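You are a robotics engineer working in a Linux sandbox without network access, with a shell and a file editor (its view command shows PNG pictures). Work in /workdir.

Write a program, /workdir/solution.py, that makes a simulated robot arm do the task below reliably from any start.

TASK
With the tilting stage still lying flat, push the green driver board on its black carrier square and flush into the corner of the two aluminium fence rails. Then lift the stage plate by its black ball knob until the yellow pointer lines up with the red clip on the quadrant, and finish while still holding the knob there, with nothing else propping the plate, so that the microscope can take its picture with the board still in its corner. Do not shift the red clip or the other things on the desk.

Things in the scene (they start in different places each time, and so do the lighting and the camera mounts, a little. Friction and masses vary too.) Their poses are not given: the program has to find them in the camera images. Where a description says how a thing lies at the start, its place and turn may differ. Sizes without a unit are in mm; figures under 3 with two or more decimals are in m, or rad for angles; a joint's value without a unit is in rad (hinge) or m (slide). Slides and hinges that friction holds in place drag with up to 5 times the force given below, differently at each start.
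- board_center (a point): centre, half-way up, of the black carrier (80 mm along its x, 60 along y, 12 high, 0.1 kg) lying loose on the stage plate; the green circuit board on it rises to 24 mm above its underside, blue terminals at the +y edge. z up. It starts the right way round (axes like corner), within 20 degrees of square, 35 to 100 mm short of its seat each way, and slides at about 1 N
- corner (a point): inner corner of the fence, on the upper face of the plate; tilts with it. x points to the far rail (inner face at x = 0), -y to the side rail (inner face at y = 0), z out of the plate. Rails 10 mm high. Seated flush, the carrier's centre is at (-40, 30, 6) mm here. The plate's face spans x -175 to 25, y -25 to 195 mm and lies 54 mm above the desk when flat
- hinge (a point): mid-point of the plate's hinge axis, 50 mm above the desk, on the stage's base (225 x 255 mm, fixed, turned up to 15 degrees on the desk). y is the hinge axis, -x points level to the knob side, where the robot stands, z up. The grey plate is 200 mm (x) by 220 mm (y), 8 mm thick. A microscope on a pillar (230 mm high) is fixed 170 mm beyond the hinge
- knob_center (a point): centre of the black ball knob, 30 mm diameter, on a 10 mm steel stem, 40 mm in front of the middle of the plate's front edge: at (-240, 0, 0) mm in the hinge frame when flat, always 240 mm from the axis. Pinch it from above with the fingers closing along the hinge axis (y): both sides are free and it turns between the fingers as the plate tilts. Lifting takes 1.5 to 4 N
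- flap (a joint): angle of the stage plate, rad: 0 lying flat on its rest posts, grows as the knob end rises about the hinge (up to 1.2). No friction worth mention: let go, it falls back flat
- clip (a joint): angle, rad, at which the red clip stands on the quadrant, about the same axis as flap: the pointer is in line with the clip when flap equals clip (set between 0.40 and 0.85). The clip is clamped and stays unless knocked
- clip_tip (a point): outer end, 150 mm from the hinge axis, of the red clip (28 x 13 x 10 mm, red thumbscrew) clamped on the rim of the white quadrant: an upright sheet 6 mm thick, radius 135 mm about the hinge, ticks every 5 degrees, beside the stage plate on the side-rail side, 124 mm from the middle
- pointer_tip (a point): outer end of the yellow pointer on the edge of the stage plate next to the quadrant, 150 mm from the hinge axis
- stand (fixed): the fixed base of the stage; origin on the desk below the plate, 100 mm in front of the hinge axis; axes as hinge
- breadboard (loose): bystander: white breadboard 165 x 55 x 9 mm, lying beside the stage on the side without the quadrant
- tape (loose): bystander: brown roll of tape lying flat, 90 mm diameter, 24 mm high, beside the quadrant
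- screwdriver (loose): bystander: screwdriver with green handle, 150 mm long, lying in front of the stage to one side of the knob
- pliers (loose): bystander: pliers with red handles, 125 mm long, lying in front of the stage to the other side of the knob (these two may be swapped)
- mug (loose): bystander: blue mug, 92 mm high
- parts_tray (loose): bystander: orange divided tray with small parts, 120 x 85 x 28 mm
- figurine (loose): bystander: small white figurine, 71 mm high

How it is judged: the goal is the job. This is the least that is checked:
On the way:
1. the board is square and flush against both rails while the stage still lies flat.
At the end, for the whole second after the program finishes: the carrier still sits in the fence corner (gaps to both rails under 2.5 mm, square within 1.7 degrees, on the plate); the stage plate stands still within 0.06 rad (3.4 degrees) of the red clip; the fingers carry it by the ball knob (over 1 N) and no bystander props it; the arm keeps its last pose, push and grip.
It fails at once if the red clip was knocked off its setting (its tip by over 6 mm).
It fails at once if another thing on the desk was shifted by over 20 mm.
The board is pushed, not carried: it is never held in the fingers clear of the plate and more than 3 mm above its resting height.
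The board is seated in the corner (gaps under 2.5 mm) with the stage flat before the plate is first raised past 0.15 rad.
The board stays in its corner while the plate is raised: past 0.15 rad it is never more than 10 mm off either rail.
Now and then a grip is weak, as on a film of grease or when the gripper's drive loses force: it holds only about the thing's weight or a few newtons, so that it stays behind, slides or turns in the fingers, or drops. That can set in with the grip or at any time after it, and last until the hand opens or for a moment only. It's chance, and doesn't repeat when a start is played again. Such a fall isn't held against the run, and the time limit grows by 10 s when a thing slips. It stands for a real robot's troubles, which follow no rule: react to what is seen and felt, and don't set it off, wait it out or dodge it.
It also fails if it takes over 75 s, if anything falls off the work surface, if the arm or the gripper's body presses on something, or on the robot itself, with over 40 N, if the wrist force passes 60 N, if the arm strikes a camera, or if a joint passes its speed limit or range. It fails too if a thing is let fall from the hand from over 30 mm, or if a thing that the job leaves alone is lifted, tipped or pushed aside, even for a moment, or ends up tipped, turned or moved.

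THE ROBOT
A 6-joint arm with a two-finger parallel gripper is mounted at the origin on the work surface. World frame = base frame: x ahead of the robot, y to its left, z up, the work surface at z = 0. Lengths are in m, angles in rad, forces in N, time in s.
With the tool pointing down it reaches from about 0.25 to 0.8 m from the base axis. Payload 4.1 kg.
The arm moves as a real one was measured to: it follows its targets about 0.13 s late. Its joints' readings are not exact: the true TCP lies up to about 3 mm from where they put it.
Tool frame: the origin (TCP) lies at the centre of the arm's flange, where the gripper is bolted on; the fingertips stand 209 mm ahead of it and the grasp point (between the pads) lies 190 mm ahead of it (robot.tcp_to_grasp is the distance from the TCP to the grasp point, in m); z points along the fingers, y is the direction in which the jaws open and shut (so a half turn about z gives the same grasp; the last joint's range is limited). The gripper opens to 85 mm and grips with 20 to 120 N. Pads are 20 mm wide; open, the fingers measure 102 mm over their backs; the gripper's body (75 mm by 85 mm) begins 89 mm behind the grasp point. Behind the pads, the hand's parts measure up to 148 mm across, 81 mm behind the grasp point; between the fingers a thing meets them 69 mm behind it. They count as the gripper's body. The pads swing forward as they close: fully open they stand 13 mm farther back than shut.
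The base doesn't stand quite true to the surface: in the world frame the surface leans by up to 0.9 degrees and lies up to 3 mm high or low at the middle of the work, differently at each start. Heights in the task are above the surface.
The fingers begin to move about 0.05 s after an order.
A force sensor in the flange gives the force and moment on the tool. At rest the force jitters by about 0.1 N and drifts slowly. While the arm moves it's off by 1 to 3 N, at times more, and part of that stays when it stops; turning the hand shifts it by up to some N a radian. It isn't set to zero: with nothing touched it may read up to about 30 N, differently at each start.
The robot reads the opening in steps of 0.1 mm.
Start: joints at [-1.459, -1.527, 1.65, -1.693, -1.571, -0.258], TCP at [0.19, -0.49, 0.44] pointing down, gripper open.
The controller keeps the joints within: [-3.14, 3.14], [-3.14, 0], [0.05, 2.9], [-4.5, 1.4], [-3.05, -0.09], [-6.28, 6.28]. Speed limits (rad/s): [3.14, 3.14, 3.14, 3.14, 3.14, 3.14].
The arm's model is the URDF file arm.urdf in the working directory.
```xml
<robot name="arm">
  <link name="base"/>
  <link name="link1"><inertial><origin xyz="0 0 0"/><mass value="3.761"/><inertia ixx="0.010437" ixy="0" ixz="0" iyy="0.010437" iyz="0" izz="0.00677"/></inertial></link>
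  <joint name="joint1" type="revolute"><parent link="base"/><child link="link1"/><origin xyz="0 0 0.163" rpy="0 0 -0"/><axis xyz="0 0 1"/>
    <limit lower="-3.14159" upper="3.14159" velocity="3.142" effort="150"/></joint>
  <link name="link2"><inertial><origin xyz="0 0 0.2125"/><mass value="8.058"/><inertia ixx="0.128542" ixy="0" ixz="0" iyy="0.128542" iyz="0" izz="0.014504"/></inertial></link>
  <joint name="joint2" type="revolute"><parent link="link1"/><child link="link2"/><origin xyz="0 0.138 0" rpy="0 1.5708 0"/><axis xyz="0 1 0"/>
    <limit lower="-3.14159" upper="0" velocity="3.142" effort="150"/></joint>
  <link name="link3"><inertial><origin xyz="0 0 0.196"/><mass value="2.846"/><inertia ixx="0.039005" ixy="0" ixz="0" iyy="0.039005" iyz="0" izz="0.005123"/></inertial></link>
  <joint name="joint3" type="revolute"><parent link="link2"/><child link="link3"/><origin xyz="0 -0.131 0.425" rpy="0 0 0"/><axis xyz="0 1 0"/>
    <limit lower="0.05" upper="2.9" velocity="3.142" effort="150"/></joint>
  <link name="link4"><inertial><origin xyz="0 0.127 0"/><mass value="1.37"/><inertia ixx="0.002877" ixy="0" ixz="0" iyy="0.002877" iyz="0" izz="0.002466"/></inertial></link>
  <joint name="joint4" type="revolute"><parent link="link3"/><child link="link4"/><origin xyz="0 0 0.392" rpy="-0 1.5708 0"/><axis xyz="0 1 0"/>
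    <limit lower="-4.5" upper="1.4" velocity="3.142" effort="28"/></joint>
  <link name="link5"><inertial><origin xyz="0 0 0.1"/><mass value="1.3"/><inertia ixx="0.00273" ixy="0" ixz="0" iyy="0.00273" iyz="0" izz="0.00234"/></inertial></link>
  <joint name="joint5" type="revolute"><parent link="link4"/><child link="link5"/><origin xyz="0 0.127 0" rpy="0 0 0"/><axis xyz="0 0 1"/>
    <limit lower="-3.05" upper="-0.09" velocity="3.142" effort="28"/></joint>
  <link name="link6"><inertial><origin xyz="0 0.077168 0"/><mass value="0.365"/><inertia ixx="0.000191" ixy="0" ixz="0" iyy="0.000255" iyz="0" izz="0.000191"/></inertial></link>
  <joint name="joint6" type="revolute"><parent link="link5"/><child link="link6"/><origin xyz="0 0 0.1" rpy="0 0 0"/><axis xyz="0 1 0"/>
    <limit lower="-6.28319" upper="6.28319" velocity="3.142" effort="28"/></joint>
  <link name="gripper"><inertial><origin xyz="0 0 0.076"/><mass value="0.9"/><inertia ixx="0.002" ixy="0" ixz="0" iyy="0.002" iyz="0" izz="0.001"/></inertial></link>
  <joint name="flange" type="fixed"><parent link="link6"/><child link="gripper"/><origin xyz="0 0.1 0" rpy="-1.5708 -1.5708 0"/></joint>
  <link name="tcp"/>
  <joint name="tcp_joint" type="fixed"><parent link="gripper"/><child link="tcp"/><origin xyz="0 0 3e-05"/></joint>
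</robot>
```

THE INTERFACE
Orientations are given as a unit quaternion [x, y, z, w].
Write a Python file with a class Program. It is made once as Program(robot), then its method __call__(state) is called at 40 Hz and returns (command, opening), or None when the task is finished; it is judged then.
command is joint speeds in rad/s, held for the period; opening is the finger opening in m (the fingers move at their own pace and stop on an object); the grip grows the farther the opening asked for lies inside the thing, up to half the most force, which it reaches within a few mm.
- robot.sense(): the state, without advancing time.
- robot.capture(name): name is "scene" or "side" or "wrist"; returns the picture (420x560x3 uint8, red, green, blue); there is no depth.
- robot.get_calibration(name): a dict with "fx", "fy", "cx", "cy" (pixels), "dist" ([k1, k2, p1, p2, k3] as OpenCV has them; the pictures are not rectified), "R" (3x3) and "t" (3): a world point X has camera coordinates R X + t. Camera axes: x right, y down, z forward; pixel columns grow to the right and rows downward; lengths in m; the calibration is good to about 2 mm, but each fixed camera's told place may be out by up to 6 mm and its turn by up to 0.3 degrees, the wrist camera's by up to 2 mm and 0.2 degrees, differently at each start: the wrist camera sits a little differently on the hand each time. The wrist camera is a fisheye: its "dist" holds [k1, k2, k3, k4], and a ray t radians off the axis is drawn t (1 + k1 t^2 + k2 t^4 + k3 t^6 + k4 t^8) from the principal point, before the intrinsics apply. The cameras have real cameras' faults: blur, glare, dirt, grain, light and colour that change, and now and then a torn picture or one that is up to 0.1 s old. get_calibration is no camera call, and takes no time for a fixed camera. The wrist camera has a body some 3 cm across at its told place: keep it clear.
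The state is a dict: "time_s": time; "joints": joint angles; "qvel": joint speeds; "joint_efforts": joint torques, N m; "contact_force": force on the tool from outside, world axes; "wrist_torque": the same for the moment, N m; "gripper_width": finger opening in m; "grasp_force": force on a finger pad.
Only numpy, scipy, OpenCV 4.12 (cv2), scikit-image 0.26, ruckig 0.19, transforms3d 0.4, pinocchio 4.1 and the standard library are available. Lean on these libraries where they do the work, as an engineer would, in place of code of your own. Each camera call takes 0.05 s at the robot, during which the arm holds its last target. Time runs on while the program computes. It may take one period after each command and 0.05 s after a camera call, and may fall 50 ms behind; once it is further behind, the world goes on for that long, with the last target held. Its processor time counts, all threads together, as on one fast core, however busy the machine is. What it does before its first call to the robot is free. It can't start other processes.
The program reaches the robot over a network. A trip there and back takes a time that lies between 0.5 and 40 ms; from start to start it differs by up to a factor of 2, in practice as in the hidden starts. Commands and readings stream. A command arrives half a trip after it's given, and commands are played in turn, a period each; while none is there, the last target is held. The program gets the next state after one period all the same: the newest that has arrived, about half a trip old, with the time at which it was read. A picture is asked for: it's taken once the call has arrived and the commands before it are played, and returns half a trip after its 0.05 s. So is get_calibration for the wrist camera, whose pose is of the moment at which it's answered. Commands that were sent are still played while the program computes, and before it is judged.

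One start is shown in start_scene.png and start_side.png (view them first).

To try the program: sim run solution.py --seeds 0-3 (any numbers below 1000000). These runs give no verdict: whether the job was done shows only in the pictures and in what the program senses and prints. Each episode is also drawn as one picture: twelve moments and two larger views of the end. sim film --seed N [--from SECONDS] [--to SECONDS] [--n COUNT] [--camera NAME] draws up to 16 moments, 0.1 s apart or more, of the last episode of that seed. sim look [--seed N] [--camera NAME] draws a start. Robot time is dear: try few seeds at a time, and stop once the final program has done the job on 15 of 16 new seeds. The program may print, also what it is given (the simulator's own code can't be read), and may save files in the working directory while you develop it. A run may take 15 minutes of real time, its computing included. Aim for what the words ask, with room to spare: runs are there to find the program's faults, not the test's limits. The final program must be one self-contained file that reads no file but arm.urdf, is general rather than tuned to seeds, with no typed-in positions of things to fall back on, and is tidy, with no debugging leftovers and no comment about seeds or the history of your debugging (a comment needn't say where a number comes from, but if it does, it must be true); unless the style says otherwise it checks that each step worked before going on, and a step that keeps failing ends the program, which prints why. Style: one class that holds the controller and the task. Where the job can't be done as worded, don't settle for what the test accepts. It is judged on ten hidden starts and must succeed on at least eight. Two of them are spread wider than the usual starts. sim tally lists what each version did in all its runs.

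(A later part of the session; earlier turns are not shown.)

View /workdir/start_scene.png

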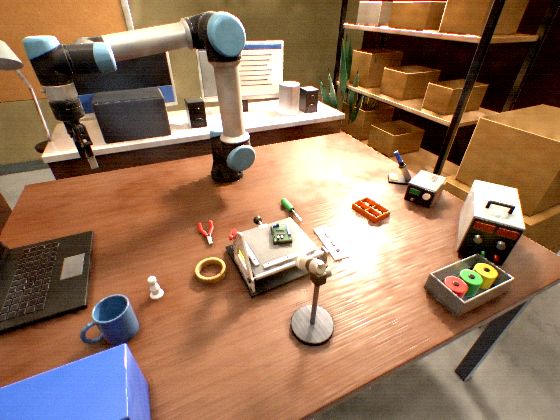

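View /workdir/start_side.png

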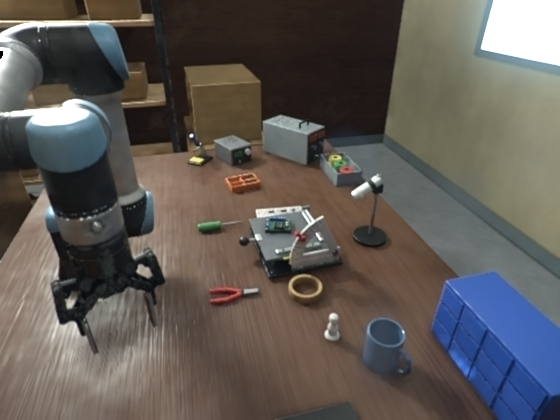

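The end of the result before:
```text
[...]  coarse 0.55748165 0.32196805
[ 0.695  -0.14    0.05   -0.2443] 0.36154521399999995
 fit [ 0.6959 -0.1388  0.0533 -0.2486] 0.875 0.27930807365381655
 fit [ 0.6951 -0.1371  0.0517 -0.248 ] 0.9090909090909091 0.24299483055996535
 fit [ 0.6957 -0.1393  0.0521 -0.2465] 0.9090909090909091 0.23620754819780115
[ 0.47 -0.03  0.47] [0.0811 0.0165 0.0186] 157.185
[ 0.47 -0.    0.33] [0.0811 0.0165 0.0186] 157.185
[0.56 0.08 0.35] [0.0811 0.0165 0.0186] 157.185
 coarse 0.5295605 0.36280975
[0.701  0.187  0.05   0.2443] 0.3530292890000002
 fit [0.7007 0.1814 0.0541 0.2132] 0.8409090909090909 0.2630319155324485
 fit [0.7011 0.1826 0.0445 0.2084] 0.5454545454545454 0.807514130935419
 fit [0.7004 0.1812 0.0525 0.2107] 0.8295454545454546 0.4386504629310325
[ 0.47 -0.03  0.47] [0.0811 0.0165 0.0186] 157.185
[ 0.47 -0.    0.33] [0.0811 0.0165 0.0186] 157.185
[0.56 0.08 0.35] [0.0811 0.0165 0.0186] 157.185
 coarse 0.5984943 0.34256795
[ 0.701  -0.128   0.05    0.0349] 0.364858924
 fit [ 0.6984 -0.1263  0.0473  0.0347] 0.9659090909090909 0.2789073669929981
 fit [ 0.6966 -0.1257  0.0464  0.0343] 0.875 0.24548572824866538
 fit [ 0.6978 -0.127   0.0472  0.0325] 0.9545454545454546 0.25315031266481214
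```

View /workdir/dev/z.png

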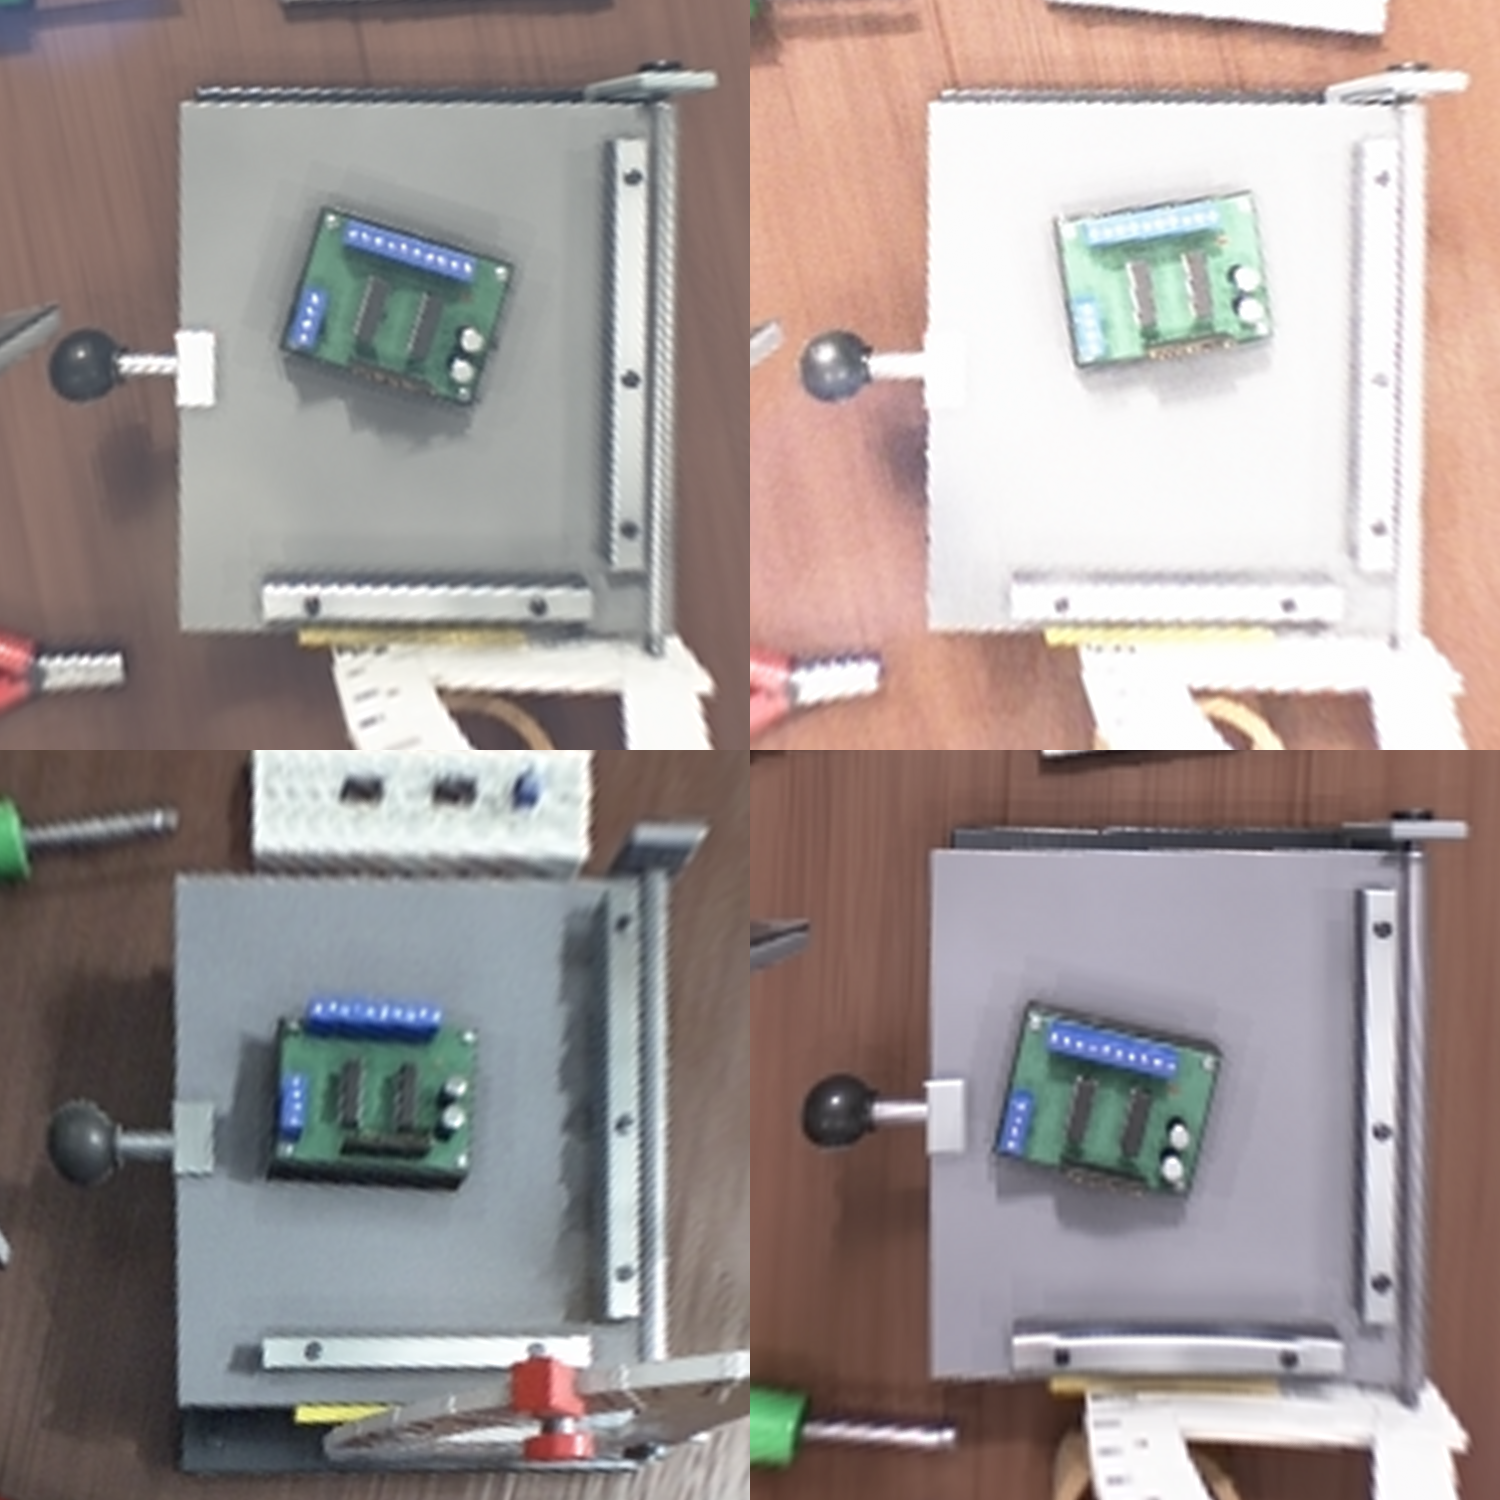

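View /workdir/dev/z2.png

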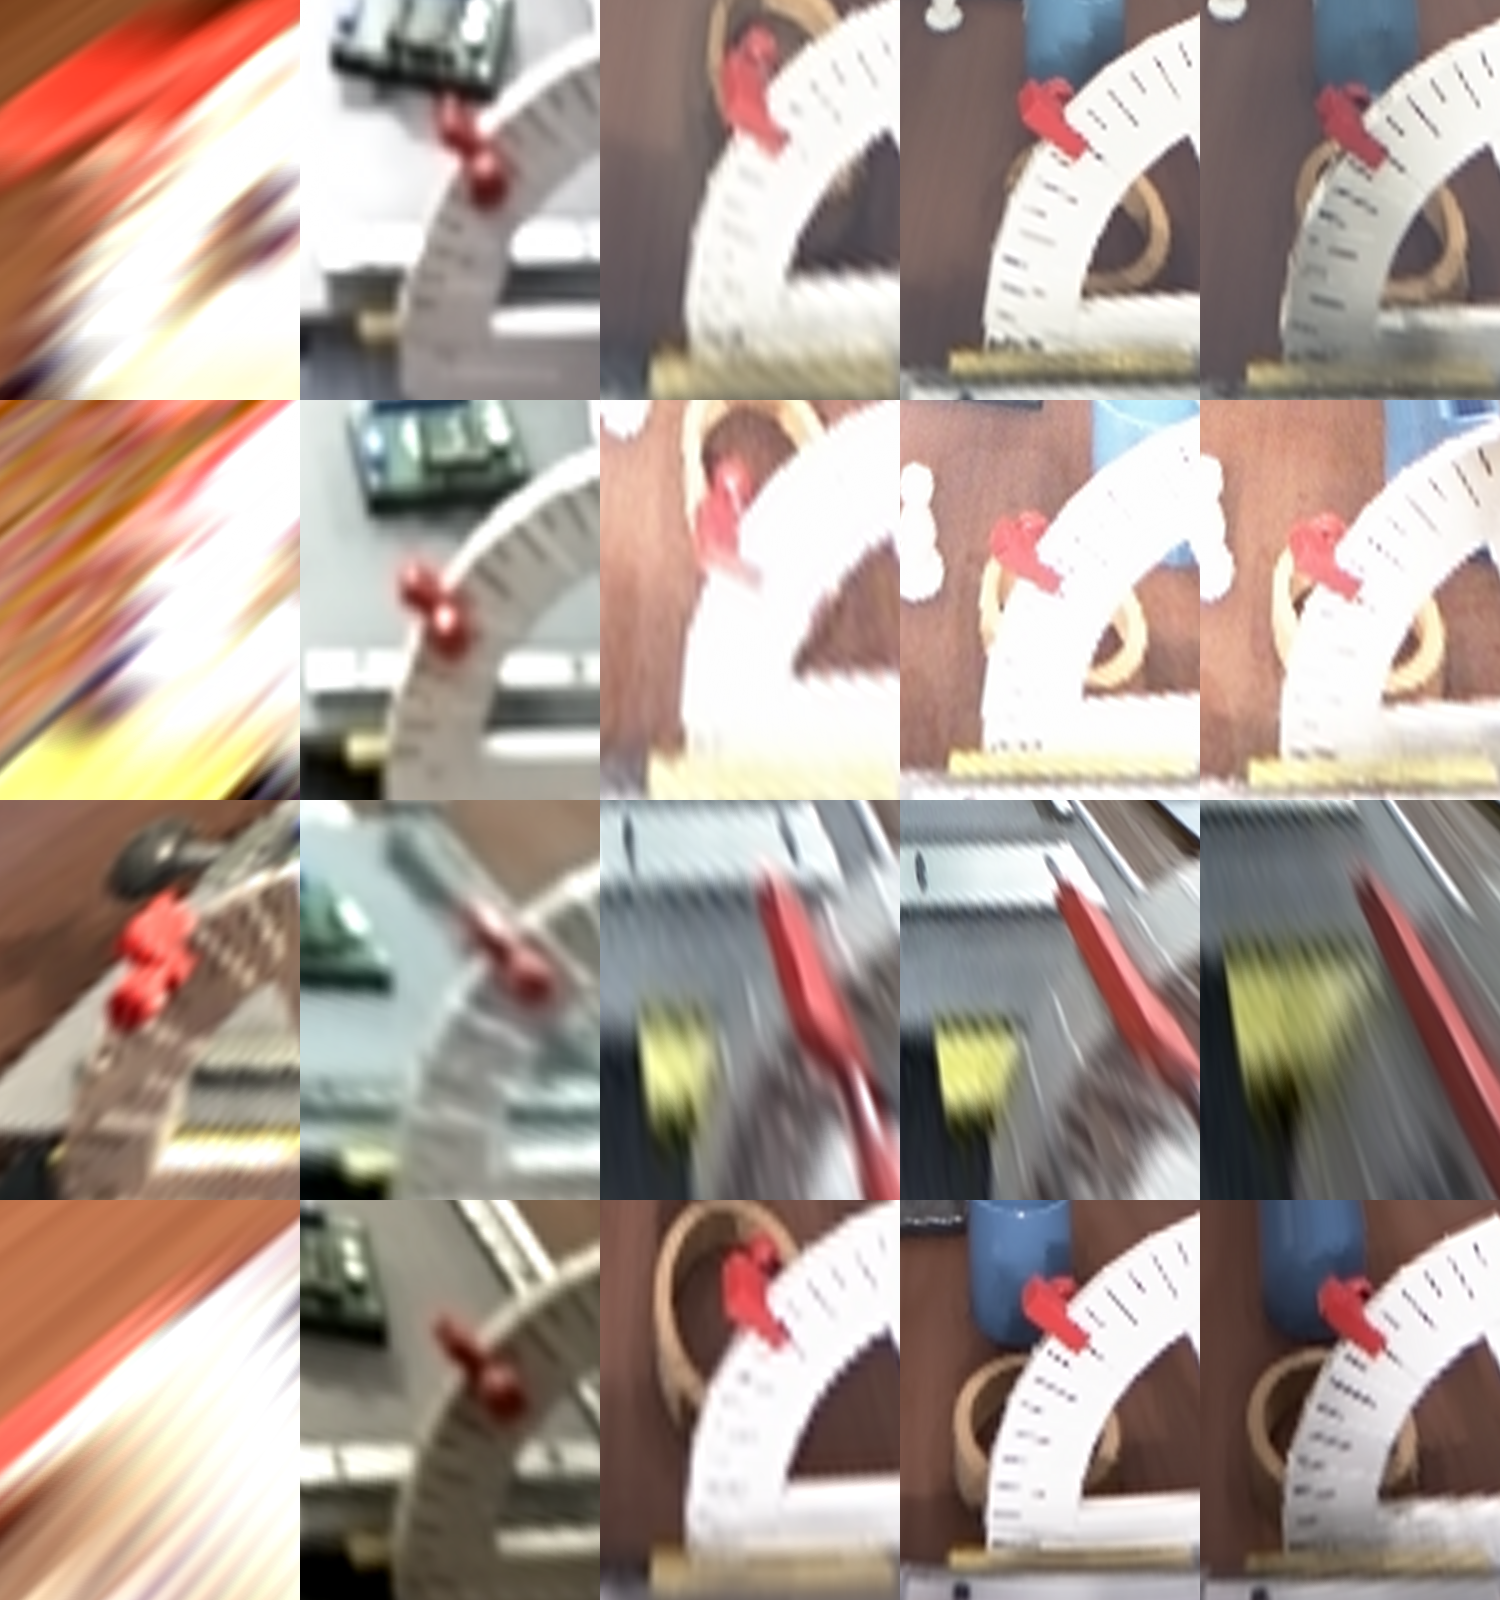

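```bash
cd /workdir; cat > solution.py <<'E'
"""Seat the driver board in the fence corner, then hold the stage tilted at the red clip.

Stage coordinates are those of the hinge frame: origin on the middle of the hinge axis, -x towards
the knob, -y towards the side rail and the quadrant, z up. A pose is (x, y, z, yaw). The hand always
points down; its pose is that of the point between the tips of the shut fingers.
"""
import cv2
import numpy as np
import pinocchio as pin
import ruckig
from scipy.ndimage import gaussian_filter1d
from scipy.optimize import least_squares
from scipy.spatial.transform import Rotation

DT = 0.025
UP = np.array([0.0, 0.0, 1.0])

# The stage, in stage coordinates.
HINGE_HEIGHT = 0.050
PLATE_TOP = 0.004
CORNER = np.array([-0.025, -0.085])
KNOB_ARM = 0.240
KNOB_RADIUS = 0.015
CARRIER_HALF = np.array([0.040, 0.030])
CARRIER_TOP = PLATE_TOP + 0.012
SEAT = CORNER + CARRIER_HALF * (-1, 1)

# The hand.
TCP_TO_TIP = 0.209
PAD_HALF_WIDTH = 0.010
FINGER_THICKNESS = 0.0085
WIDE_OPEN = 0.085
FORK_OPENING = 0.044
KNOB_OPENING = 0.055

# The way of working.
SURVEY_POSE = (0.47, 0.0, 0.28, 0.0)  # above everything on the desk, in the middle of the reach
LOOK_HEIGHT = 0.065                   # of the fingertips, in stage coordinates
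HOVER_HEIGHT = 0.042
PUSH_CLEARANCE = 0.005                # between the fingertips and the plate
CONTACT_FORCE = 7.0
SEAT_GAP = 0.0018
SEAT_SKEW = np.radians(1.3)
TILT_TOLERANCE = 0.03
TRIES = 3


class Program:
    """Controller and task. The steps are generators that yield one joint speed command a period."""

    def __init__(self, robot):
        cv2.setNumThreads(1)
        self.robot = robot
        self.model = pin.buildModelFromUrdf("arm.urdf")
        self.data = self.model.createData()
        self.tcp = self.model.getFrameId("tcp")
        self.outline, self.fence = self.stage_edges()
        self.state = None
        self.q = None             # commanded joint angles
        self.hand = None          # commanded pose of the hand, world coordinates
        self.opening = WIDE_OPEN
        self.stage = None         # pose of the hinge frame, world coordinates
        self.felt_height = None   # world height of the hinge, from touching the plate
        self.steps = self.task()

    def __call__(self, state):
        self.state = state
        try:
            return next(self.steps), self.opening
        except StopIteration:
            return None
        except RuntimeError as reason:
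            print(f"Giving up at {state['time_s']:.1f} s: {reason}")
            return None

    # ------------------------------------------------------------------ task

    def task(self):
        self.q = np.array(self.state["joints"])
        self.hand = self.hand_pose(self.q)
        yield from self.move(SURVEY_POSE, speed=0.45, turn_rate=1.2)
        self.stage = yield from self.observe("the stage", self.search_stage)
        yield from self.look_from(0.080)
        clip = yield from self.observe("the red clip", self.find_clip)
        print(f"Clip at {clip:.3f} rad")
        yield from self.seat_board()
        yield from self.grasp_knob()
        yield from self.swing(0, clip)
        yield from self.wait(.3)
        self.view("wrist"); self.view("side"); self.view("scene")

    def observe(self, what, finder):
        """Run a finder on fresh wrist pictures until it gives a result."""
        for _ in range(2 * TRIES):
            yield from self.wait(0.3)
            found = finder(self.view("wrist"))
            if found is not None:
                return found
        raise RuntimeError(f"cannot make out {what}")

    def look_from(self, y):
        """Bring the wrist camera over the plate and measure the pose of the stage."""
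        self.opening = KNOB_OPENING
        yield from self.move(self.over_stage(-0.195, y, LOOK_HEIGHT))
        self.stage = yield from self.observe("the flat plate", self.fit_stage)

    def seat_board(self):
        """Push the carrier to the side rail, along it to the far rail, and sideways once more."""
        for tries_left in range(TRIES, -1, -1):
            board = yield from self.observe("the board", self.find_board)
            if self.is_seated(board):
                return
            if not tries_left:
                raise RuntimeError("the board does not stay in the corner")
            yield from self.push_to_side_rail(board)
            board = yield from self.observe("the board", self.find_board)
            yield from self.push_to_far_rail(board)
            board = yield from self.observe("the board", self.find_board)
            yield from self.push_to_side_rail(board)
            yield from self.look_from(0.005)

    def is_seated(self, board):
        reach = np.abs(self.turn(board[3])[:2, :2]) @ CARRIER_HALF
        gaps = (board[:2] - CORNER) * (-1, 1) - reach
        print(f"Gaps to the rails {np.round(gaps * 1e3, 1)} mm, skew {np.degrees(board[3]):.1f} deg")
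        return gaps.max() < SEAT_GAP and abs(board[3]) < SEAT_SKEW

    def push_to_side_rail(self, board):
        """Push the long face with the edges of both fingers, spread so that they square it."""
        x, y, _, skew = board
        face_x = x - CARRIER_HALF[1] * np.sin(skew)
        reach = CARRIER_HALF @ np.abs([np.sin(skew), np.cos(skew)])
        start = (face_x, y + reach + PAD_HALF_WIDTH + 0.007)
        end = (max(x, face_x), SEAT[1] + CARRIER_HALF[1] + PAD_HALF_WIDTH)
        yield from self.push(start, end, (0, -1, 0), FORK_OPENING)

    def push_to_far_rail(self, board):
        """Push the short face with the flat back of the shut fingers."""
        x, y, _, skew = board
        reach = CARRIER_HALF @ np.abs([np.cos(skew), np.sin(skew)])
        start = (x - reach - FINGER_THICKNESS - 0.007, y)
        end = (SEAT[0] - CARRIER_HALF[0] - FINGER_THICKNESS, y)
        yield from self.push(start, end, (1, 0, 0), 0.0)

    def push(self, start, end, normal, opening):
        """Come down at start, slide towards end and go on along normal until the rail is felt.

        The jaws stand along the side rail, which keeps the wide side of the hand off the quadrant.
        """
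        yaw = -np.pi / 2
        self.opening = opening
        yield from self.move(self.over_stage(*start, HOVER_HEIGHT, yaw))
        if self.felt_height is None:
            yield from self.feel_plate(start, yaw)
        yield from self.wait(0.1)
        height = PLATE_TOP + PUSH_CLEARANCE - self.tip_setback(opening)
        yield from self.move(self.over_stage(*start, height, yaw), speed=0.06, limit=12)
        short = np.array(end) - 0.005 * np.array(normal[:2])
        yield from self.move(self.over_stage(*short, height, yaw), speed=0.04, limit=12)
        felt = yield from self.touch(self.turn(self.stage[3]) @ normal, 0.011)
        print("rail", None if felt is None else (felt - self.over_stage(*end, height)[:3]) @ self.turn(self.stage[3]))
        yield from self.shift(self.turn(self.stage[3]) @ normal * -0.004)
        yield from self.shift(UP * (HOVER_HEIGHT - height))

    def feel_plate(self, spot, yaw):
        """Touch the plate to learn its height as the arm's own joints have it."""
        yield from self.move(self.over_stage(*spot, PLATE_TOP + 0.006, yaw), speed=0.05, limit=12)
        felt = yield from self.touch(-UP, 0.018)
        if felt is None:
            raise RuntimeError("the plate is not where it was seen")
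        self.felt_height = felt[2] + self.tip_setback(self.opening) - PLATE_TOP
        print("felt", self.felt_height, self.stage)
        yield from self.shift(UP * 0.004)

    def grasp_knob(self):
        depth = self.robot.tcp_to_grasp - TCP_TO_TIP
        self.opening = KNOB_OPENING
        yield from self.move(self.over_stage(-KNOB_ARM, 0, 0.025))
        yield from self.move(self.over_stage(-KNOB_ARM, 0, depth), speed=0.07, limit=12)
        yield from self.wait(0.25)
        self.zero = self.force()
        self.give = np.zeros(2)
        for opening in np.r_[np.linspace(KNOB_OPENING, 0.020, 28), np.full(10, 0.020)]:
            self.opening = opening
            yield self.follow_arc(0.0)

    def swing(self, start, end):
        for share in self.profile(KNOB_ARM * abs(end - start), 0.06, 0.15):
            yield self.follow_arc(start + share * (end - start))

    def follow_arc(self, tilt):
        """Command for holding the knob at a tilt, giving way where the hinge leaves no freedom."""
        axes = np.array([[-np.cos(tilt), 0, np.sin(tilt)], [0, 1, 0]])
        strain = axes @ self.turn(self.stage[3]).T @ (self.force() - self.zero)
        self.give += DT * np.clip(0.0004 * (strain - np.clip(strain, -3, 3)), -0.008, 0.008)
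        x, y, z = (self.give + (KNOB_ARM, 0)) @ axes
        return self.servo(self.over_stage(x, y, z + self.robot.tcp_to_grasp - TCP_TO_TIP))

    # ---------------------------------------------------------------- motion

    def force(self):
        return np.array(self.state["contact_force"])

    def hand_pose(self, q):
        pin.framesForwardKinematics(self.model, self.data, q)
        tcp = self.data.oMf[self.tcp]
        return np.r_[tcp.act(UP * TCP_TO_TIP), np.arctan2(tcp.rotation[1, 0], tcp.rotation[0, 0])]

    def over_stage(self, x, y, z, yaw=0.0):
        """World pose of the hand for a pose in stage coordinates."""
        pose = np.r_[self.place(self.stage, (x, y, z)), self.stage[3] + yaw]
        if self.felt_height is not None:
            pose[2] = self.felt_height + z
        return pose

    @staticmethod
    def tip_setback(opening):
        """How much farther back the fingertips stand than when shut."""
        return 0.013 * (opening / WIDE_OPEN) ** 3

    def servo(self, pose):
        """Joint speeds that take the commanded hand to a nearby pose within one period."""
        rotation = self.turn(pose[3]) @ np.diag([1.0, -1.0, -1.0])
        position = pose[:3] + UP * TCP_TO_TIP
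        q = self.q.copy()
        for _ in range(3):
            jacobian = pin.computeFrameJacobian(self.model, self.data, q, self.tcp, pin.LOCAL_WORLD_ALIGNED)
            tcp = pin.updateFramePlacement(self.model, self.data, self.tcp)
            q += np.linalg.solve(jacobian, np.r_[position - tcp.translation, pin.log3(rotation @ tcp.rotation.T)])
        speeds = (q - self.q) / DT
        in_range = np.all((q > self.model.lowerPositionLimit) & (q < self.model.upperPositionLimit))
        if not in_range or np.any(np.abs(speeds) > 0.9 * self.model.velocityLimit):
            raise RuntimeError("the arm cannot reach the pose that is needed")
        self.q, self.hand = q, pose
        return speeds

    @staticmethod
    def profile(length, speed, acceleration):
        """Share of a path done after each period of a jerk-limited motion."""
        request, trajectory = ruckig.InputParameter(1), ruckig.Trajectory(1)
        length = max(length, 1e-5)
        request.target_position = [length]
        request.max_velocity = [speed]
        request.max_acceleration = [acceleration]
        request.max_jerk = [8 * acceleration]
        ruckig.Ruckig(1).calculate(request, trajectory)
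        times = np.linspace(0, trajectory.duration, int(trajectory.duration / DT) + 2)[1:]
        return [trajectory.at_time(t)[0][0] / length for t in times]

    def move(self, pose, speed=0.25, turn_rate=1.6, limit=np.inf):
        """Move in a straight line. Returns False if the force changed by more than limit."""
        start, zero = self.hand, self.force()
        way = np.asarray(pose) - start
        length = max(np.linalg.norm(way[:3]), abs(way[3]) * speed / turn_rate)
        for share in self.profile(length, speed, 0.7):
            if np.linalg.norm(self.force() - zero) > limit:
                print("blocked")
                return False
            yield self.servo(start + share * way)
        return True

    def shift(self, offset):
        yield from self.move(self.hand + np.r_[offset, 0])

    def touch(self, direction, reach):
        """Creep on until something resists. Returns where the hand then is, or None."""
        yield from self.wait(0.15)
        start, zero = self.hand, self.force()
        for travel in np.arange(0, reach, 0.006 * DT):
            if (zero - self.force()) @ direction > CONTACT_FORCE:
                return self.hand_pose(np.array(self.state["joints"]))[:3]
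            yield self.servo(start + np.r_[travel * direction, 0])
        return None

    @staticmethod
    def wait(seconds):
        for _ in range(round(seconds / DT)):
            yield np.zeros(6)

    # -------------------------------------------------------------- geometry

    @staticmethod
    def turn(yaw):
        return Rotation.from_rotvec(UP * yaw).as_matrix()

    def place(self, pose, points):
        """Points given in the frame of a pose, in the coordinates in which the pose is given."""
        return np.asarray(points) @ self.turn(pose[3]).T + pose[:3]

    @staticmethod
    def edge(start, end, z, normal, step=0.006):
        """Rows (point, outward normal) along a level straight edge."""
        points = np.linspace(start, end, int(np.linalg.norm(np.subtract(end, start)) / step) + 1)
        return np.c_[points, np.tile((z, *normal, 0), (len(points), 1))]

    def stage_edges(self):
        """The clean outline of plate and knob, and the rougher lines of the rails and the hinge rod."""
        angles = np.linspace(0.7, 2 * np.pi - 0.7, 20)
        rim = np.c_[np.cos(angles), np.sin(angles), 0 * angles]
        outline = np.vstack([
            self.edge((-0.200, -0.105), (-0.200, -0.022), PLATE_TOP, (-1, 0)),
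            self.edge((-0.200, 0.105), (-0.200, 0.022), PLATE_TOP, (-1, 0)),
            self.edge((-0.195, 0.110), (-0.035, 0.110), PLATE_TOP, (0, 1)),
            self.edge((-0.196, -0.110), (-0.158, -0.110), PLATE_TOP, (0, -1), 0.003),
            np.c_[rim * KNOB_RADIUS - (KNOB_ARM, 0, 0), rim]])
        fence = np.vstack([
            self.edge((CORNER[0], -0.075), (CORNER[0], 0.095), PLATE_TOP, (-1, 0), 0.01),
            self.edge((-0.165, CORNER[1]), (-0.035, CORNER[1]), PLATE_TOP, (0, 1), 0.01),
            self.edge((0.004, -0.100), (0.004, 0.100), PLATE_TOP, (1, 0), 0.01)])
        return outline, fence

    # ---------------------------------------------------------------- vision

    def view(self, name):
        """A picture together with its calibration and the camera's place."""
        image = self.robot.capture(name).astype(np.float32)
        view = dict(self.robot.get_calibration(name), image=image)
        view["eye"] = -view["R"].T @ view["t"]
        return view

    @staticmethod
    def colours(view, points):
        """Colours seen at a 2-D array of world points."""
        x, y, z = np.moveaxis(points @ view["R"].T + view["t"], -1, 0)
        if len(view["dist"]) == 4:
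            radius = np.hypot(x, y) + 1e-9
            angle = np.arctan2(radius, z)
            scale = angle * np.polyval([*view["dist"][::-1], 1], angle ** 2) / radius
            u, v = x * scale, y * scale
        else:
            k1, k2, p1, p2, k3 = view["dist"]
            x, y = x / z, y / z
            r2 = x * x + y * y
            scale = np.polyval([k3, k2, k1, 1], r2) + 2 * (p1 * y + p2 * x)
            u, v = x * scale + p2 * r2, y * scale + p1 * r2
        columns, rows = np.float32([view["fx"] * u + view["cx"], view["fy"] * v + view["cy"]])
        return cv2.remap(view["image"], columns, rows, cv2.INTER_CUBIC, borderMode=cv2.BORDER_REPLICATE)

    @staticmethod
    def level_grid(x_range, y_range, z, step):
        x, y = np.meshgrid(np.arange(*x_range, step), np.arange(*y_range, step))
        return np.dstack([x, y, np.full_like(x, z)])

    def search_stage(self, wrist):
        """Rough pose of the stage: match its edges with all cameras' pictures, laid on the plate's plane."""
        step, pad = 0.003, 90
        grid = self.level_grid((0.2, 1.0), (-0.5, 0.5), HINGE_HEIGHT + PLATE_TOP, step)
        directions = 0  # of the edges, as vectors at twice the angle so that polarity drops out
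        for view, weight in ((wrist, 0.5), (self.view("scene"), 0.25), (self.view("side"), 0.25)):
            plan = cv2.GaussianBlur(self.colours(view, grid), (0, 0), 0.7)
            gx, gy = cv2.Sobel(plan, -1, 1, 0) / 8, cv2.Sobel(plan, -1, 0, 1) / 8
            field = np.dstack([(gx * gx - gy * gy).sum(2), (2 * gx * gy).sum(2)])
            field /= (gx * gx + gy * gy).sum(2, keepdims=True) + 100
            directions = directions + weight * cv2.GaussianBlur(field, (0, 0), 0.8)
        directions = np.pad(directions, ((pad, pad), (pad, pad), (0, 0)))
        edges = np.vstack([self.outline, self.fence])
        matches = []
        for yaw in np.radians(np.arange(-26, 27, 2)):
            cells = np.rint(edges[:, :3] @ self.turn(yaw).T / step).astype(int) + pad
            doubled = 2 * (np.arctan2(edges[:, 4], edges[:, 3]) + yaw)
            template = np.zeros((2 * pad + 1, 2 * pad + 1, 2), np.float32)
            np.add.at(template, (cells[:, 1], cells[:, 0]), np.c_[np.cos(doubled), np.sin(doubled)])
            _, score, _, (column, row) = cv2.minMaxLoc(cv2.matchTemplate(directions, template, cv2.TM_CCORR))
            matches.append((score / len(edges), *grid[row, column], yaw))
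        score, *pose = max(matches)
        return np.array(pose) if score > 0.3 else None

    def edge_slopes(self, view, points, normals, reach):
        """Offsets along the normals of level edges, and the outward change of colour at each."""
        margin, step = 8, 0.00025
        count = round(reach / step) + margin
        offsets = np.arange(-count, count + 1) * step
        across = points[:, None] + normals[:, None] * offsets[:, None]
        along = np.cross(normals, UP)[:, None]
        strips = np.mean([self.colours(view, across + along * s) for s in np.linspace(-0.002, 0.002, 5)], 0)
        slopes = gaussian_filter1d(strips, 3, axis=1, order=1)
        return offsets[margin:-margin], slopes[:, margin:-margin]

    def edge_errors(self, pose, edges, seen, eye):
        """Distances in mm from the edges of a thing at pose to the rays from eye through the points seen."""
        points = self.place(pose, edges[:, :3])
        rays = seen - eye
        hits = eye + rays * (points[:, 2:] - eye[2]) / rays[:, 2:]
        return 1e3 * np.sum((hits - points) * (edges[:, 3:] @ self.turn(pose[3]).T), axis=1)

    def fit_stage(self, view):
        """Exact pose of the flat stage, from the outline of plate and knob."""
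        pose = self.stage
        for reach in (0.010, 0.005, 0.003):
            points = self.place(pose, self.outline[:, :3])
            normals = self.outline[:, 3:] @ self.turn(pose[3]).T
            offsets, slopes = self.edge_slopes(view, points, normals, reach)
            seen = points + normals * offsets[np.linalg.norm(slopes, axis=2).argmax(1), None]
            fit = least_squares(self.edge_errors, pose, loss="cauchy", f_scale=0.7, x_scale=0.001,
                                args=(self.outline, seen, view["eye"]))
            pose = fit.x
        good = np.mean(np.abs(fit.fun) < 1) > 0.7 and abs(pose[2] - HINGE_HEIGHT) < 0.014
        return pose if good else None

    def find_board(self, view):
        """Pose of the carrier's top in stage coordinates: the green patch, then the dark rim round it."""
        grid = self.level_grid((-0.215, -0.015), (-0.095, 0.110), CARRIER_TOP, 0.001)
        plan = cv2.GaussianBlur(self.colours(view, self.place(self.stage, grid)), (0, 0), 1.0)
        red, green, blue = np.moveaxis(plan / np.median(plan, axis=(0, 1)), -1, 0)
        mask = ((np.maximum(green, blue) - red) / (green + 0.3) > 0.12).astype(np.uint8)
        mask = cv2.morphologyEx(mask, cv2.MORPH_OPEN, np.ones((3, 3)))
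        mask = cv2.morphologyEx(mask, cv2.MORPH_CLOSE, np.ones((7, 7)))
        patches, _ = cv2.findContours(mask, cv2.RETR_EXTERNAL, cv2.CHAIN_APPROX_SIMPLE)
        if not patches:
            return None
        centre, size, angle = cv2.minAreaRect(max(patches, key=cv2.contourArea))
        pose = np.r_[grid[0, 0] + np.r_[centre, 0] * 0.001, np.radians((angle + 45) % 90 - 45)]

        a, b = CARRIER_HALF
        rim = np.vstack([self.edge((s * a, 0.004 - b), (s * a, b - 0.004), 0, (s, 0), 0.003) for s in (-1, 1)]
                        + [self.edge((0.004 - a, s * b), (a - 0.004, s * b), 0, (0, s), 0.003) for s in (-1, 1)])
        eye = (view["eye"] - self.stage[:3]) @ self.turn(self.stage[3])
        for reach in (0.005, 0.003, 0.002):
            normals = rim[:, 3:] @ self.turn(pose[3]).T
            # Where the camera sees a side face, the dark outline is that face's lower edge.
            facing = np.sum((eye - self.place(pose, rim[:, :3])) * normals, axis=1) > 0
            rim[:, 2] = facing * (PLATE_TOP - CARRIER_TOP)
            points = self.place(pose, rim[:, :3])
            offsets, slopes = self.edge_slopes(view, self.place(self.stage, points),
                                               normals @ self.turn(self.stage[3]).T, reach)
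            seen = points + normals * offsets[slopes[..., 0].argmax(1), None]
            fit = least_squares(lambda p: self.edge_errors(np.insert(p, 2, CARRIER_TOP), rim, seen, eye),
                                np.delete(pose, 2), loss="cauchy", f_scale=1.0, x_scale=0.001)
            pose = np.insert(fit.x, 2, CARRIER_TOP)
        print("board", pose, np.round(size), np.mean(np.abs(fit.fun) < 1.5))
        return pose if np.mean(np.abs(fit.fun) < 1.5) > 0.7 else None

    def find_clip(self, view):
        """Angle of the clip, from its red tab on the white inner face of the quadrant."""
        angles = np.arange(0.25, 1.0, 0.002)
        radius, angle = np.meshgrid(np.linspace(0.124, 0.131, 8), angles)
        band = np.dstack([-radius * np.cos(angle), np.full_like(angle, -0.1195), radius * np.sin(angle)])
        red, green, blue = self.colours(view, self.place(self.stage, band)).mean(1).T
        redness = red - (green + blue) / 2
        redness -= np.median(redness)
        peak = gaussian_filter1d(redness, 12).argmax()
        tab = (redness > redness[peak] / 2) & (np.abs(angles - angles[peak]) < 0.1)
        if redness[peak] < 25 or not 0.05 < np.ptp(angles[tab]) < 0.18:
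            return None
        return angles[tab].mean()
E
cat > dev/tail.py <<'E'

import pickle, zlib, builtins
np.set_printoptions(precision=4,suppress=True,linewidth=150)
Base=Program
class Program(Base):
    def __init__(s,r):
        super().__init__(r); s.V=[]; s.T=[]
    def view(s,n):
        v=super().view(n); s.V.append(dict(v,image=v['image'].astype('u1'),name=n,time=s.state['time_s'],stage=s.stage,hand=s.hand,felt=s.felt_height,chain=s.chain)); return v
    def __call__(s,st):
        g=s.steps;c=[]
        while g is not None: c.append(g.gi_code.co_name); g=g.gi_yieldfrom
        s.chain=c
        out=super().__call__(st)
        s.T.append(dict(st,hand=s.hand,real=s.hand_pose(st['joints']),opening=s.opening,chain=c,give=np.copy(getattr(s,'give',0)),stage=s.stage))
        if out is None:
            name=zlib.crc32(s.V[1]['t'].tobytes())%100000;print('log',name)
            pickle.dump((s.V,s.T),open(f'dev/data/r{name}.pkl','wb'))
        return out
E
cat > dev/run.sh <<'E'
cat solution.py dev/tail.py > dev/logged.py; sim run dev/logged.py --seeds $1
E
sh dev/run.sh 0-1
```

```text
seed 0: ran (24.24 s, 0.28 s of it while the program computed)
  peaks (forces smoothed over 0.04 s; joint_speed as a share of its limit): {'wrist_N': 12.29, 'joint_speed': 0.51}
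  printed:
    Clip at 0.552 rad
    board [-0.1051  0.039   0.016   0.1489] [61. 48.] 0.9534883720930233
    Gaps to the rails [36.1 88.4] mm, skew 8.5 deg
    felt 0.05065165121849563 [ 0.6955 -0.1392  0.0519 -0.2496]
    rail [ 0.     -0.0001 -0.    ]
    board [-0.1055 -0.053   0.016   0.0019] [53. 75.] 0.9883720930232558
    rail [ 0.0039  0.0001 -0.0001]
    board [-0.0687  0.0713  0.016  -0.8042] [125.  49.] 0.5232558139534884
    board [-0.0583  0.0907  0.016   0.5898] [89. 42.] 0.5
    board [-0.0657  0.0628  0.016  -0.6082] [126.  49.] 0.6162790697674418
    board [-0.0698  0.0724  0.016  -0.83  ] [126.  49.] 0.5348837209302325
    board [-0.0667  0.0652  0.016  -0.5826] [125.  53.] 0.6627906976744186
    board [-0.0655  0.0664  0.016  -0.5417] [126.  53.] 0.4883720930232558
    Giving up at 22.8 s: cannot make out the board
    log 91193
seed 1: ran (24.51 s, 0.28 s of it while the program computed)
  peaks (forces smoothed over 0.04 s; joint_speed as a share of its limit): {'wrist_N': 13.4, 'joint_speed': 0.49}
  printed:
    Clip at 0.796 rad
    board [-0.1242  0.0106  0.016  -0.0528] [59. 80.] 0.9651162790697675
    Gaps to the rails [57.7 63.5] mm, skew -3.0 deg
    felt 0.048188515366741874 [0.6965 0.1838 0.05   0.2181]
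    rail [ 0.     -0.0015 -0.    ]
    board [-0.1203 -0.0553  0.016   0.0002] [57. 74.] 0.872093023255814
    rail [ 0.0035  0.0001 -0.0001]
    board [-0.1186  0.0103  0.016   0.0249] [199. 204.] 0.6744186046511628
    board [-0.1193  0.0088  0.016   0.0339] [204. 199.] 0.6627906976744186
    board [-0.113   0.0093  0.016   0.0464] [204. 199.] 0.5348837209302325
    board [-0.1152  0.0091  0.016   0.0103] [204. 199.] 0.5930232558139535
    board [-0.1139  0.0091  0.016   0.0057] [204. 199.] 0.6395348837209303
    board [-0.1188  0.0076  0.016   0.0816] [204. 199.] 0.627906976744186
    Giving up at 23.1 s: cannot make out the board
    log 95471
seed 0 drawn, picture: /workdir/pics/film_7_0.png
seed 1 drawn, picture: /workdir/pics/film_7_1.png
2 run
```

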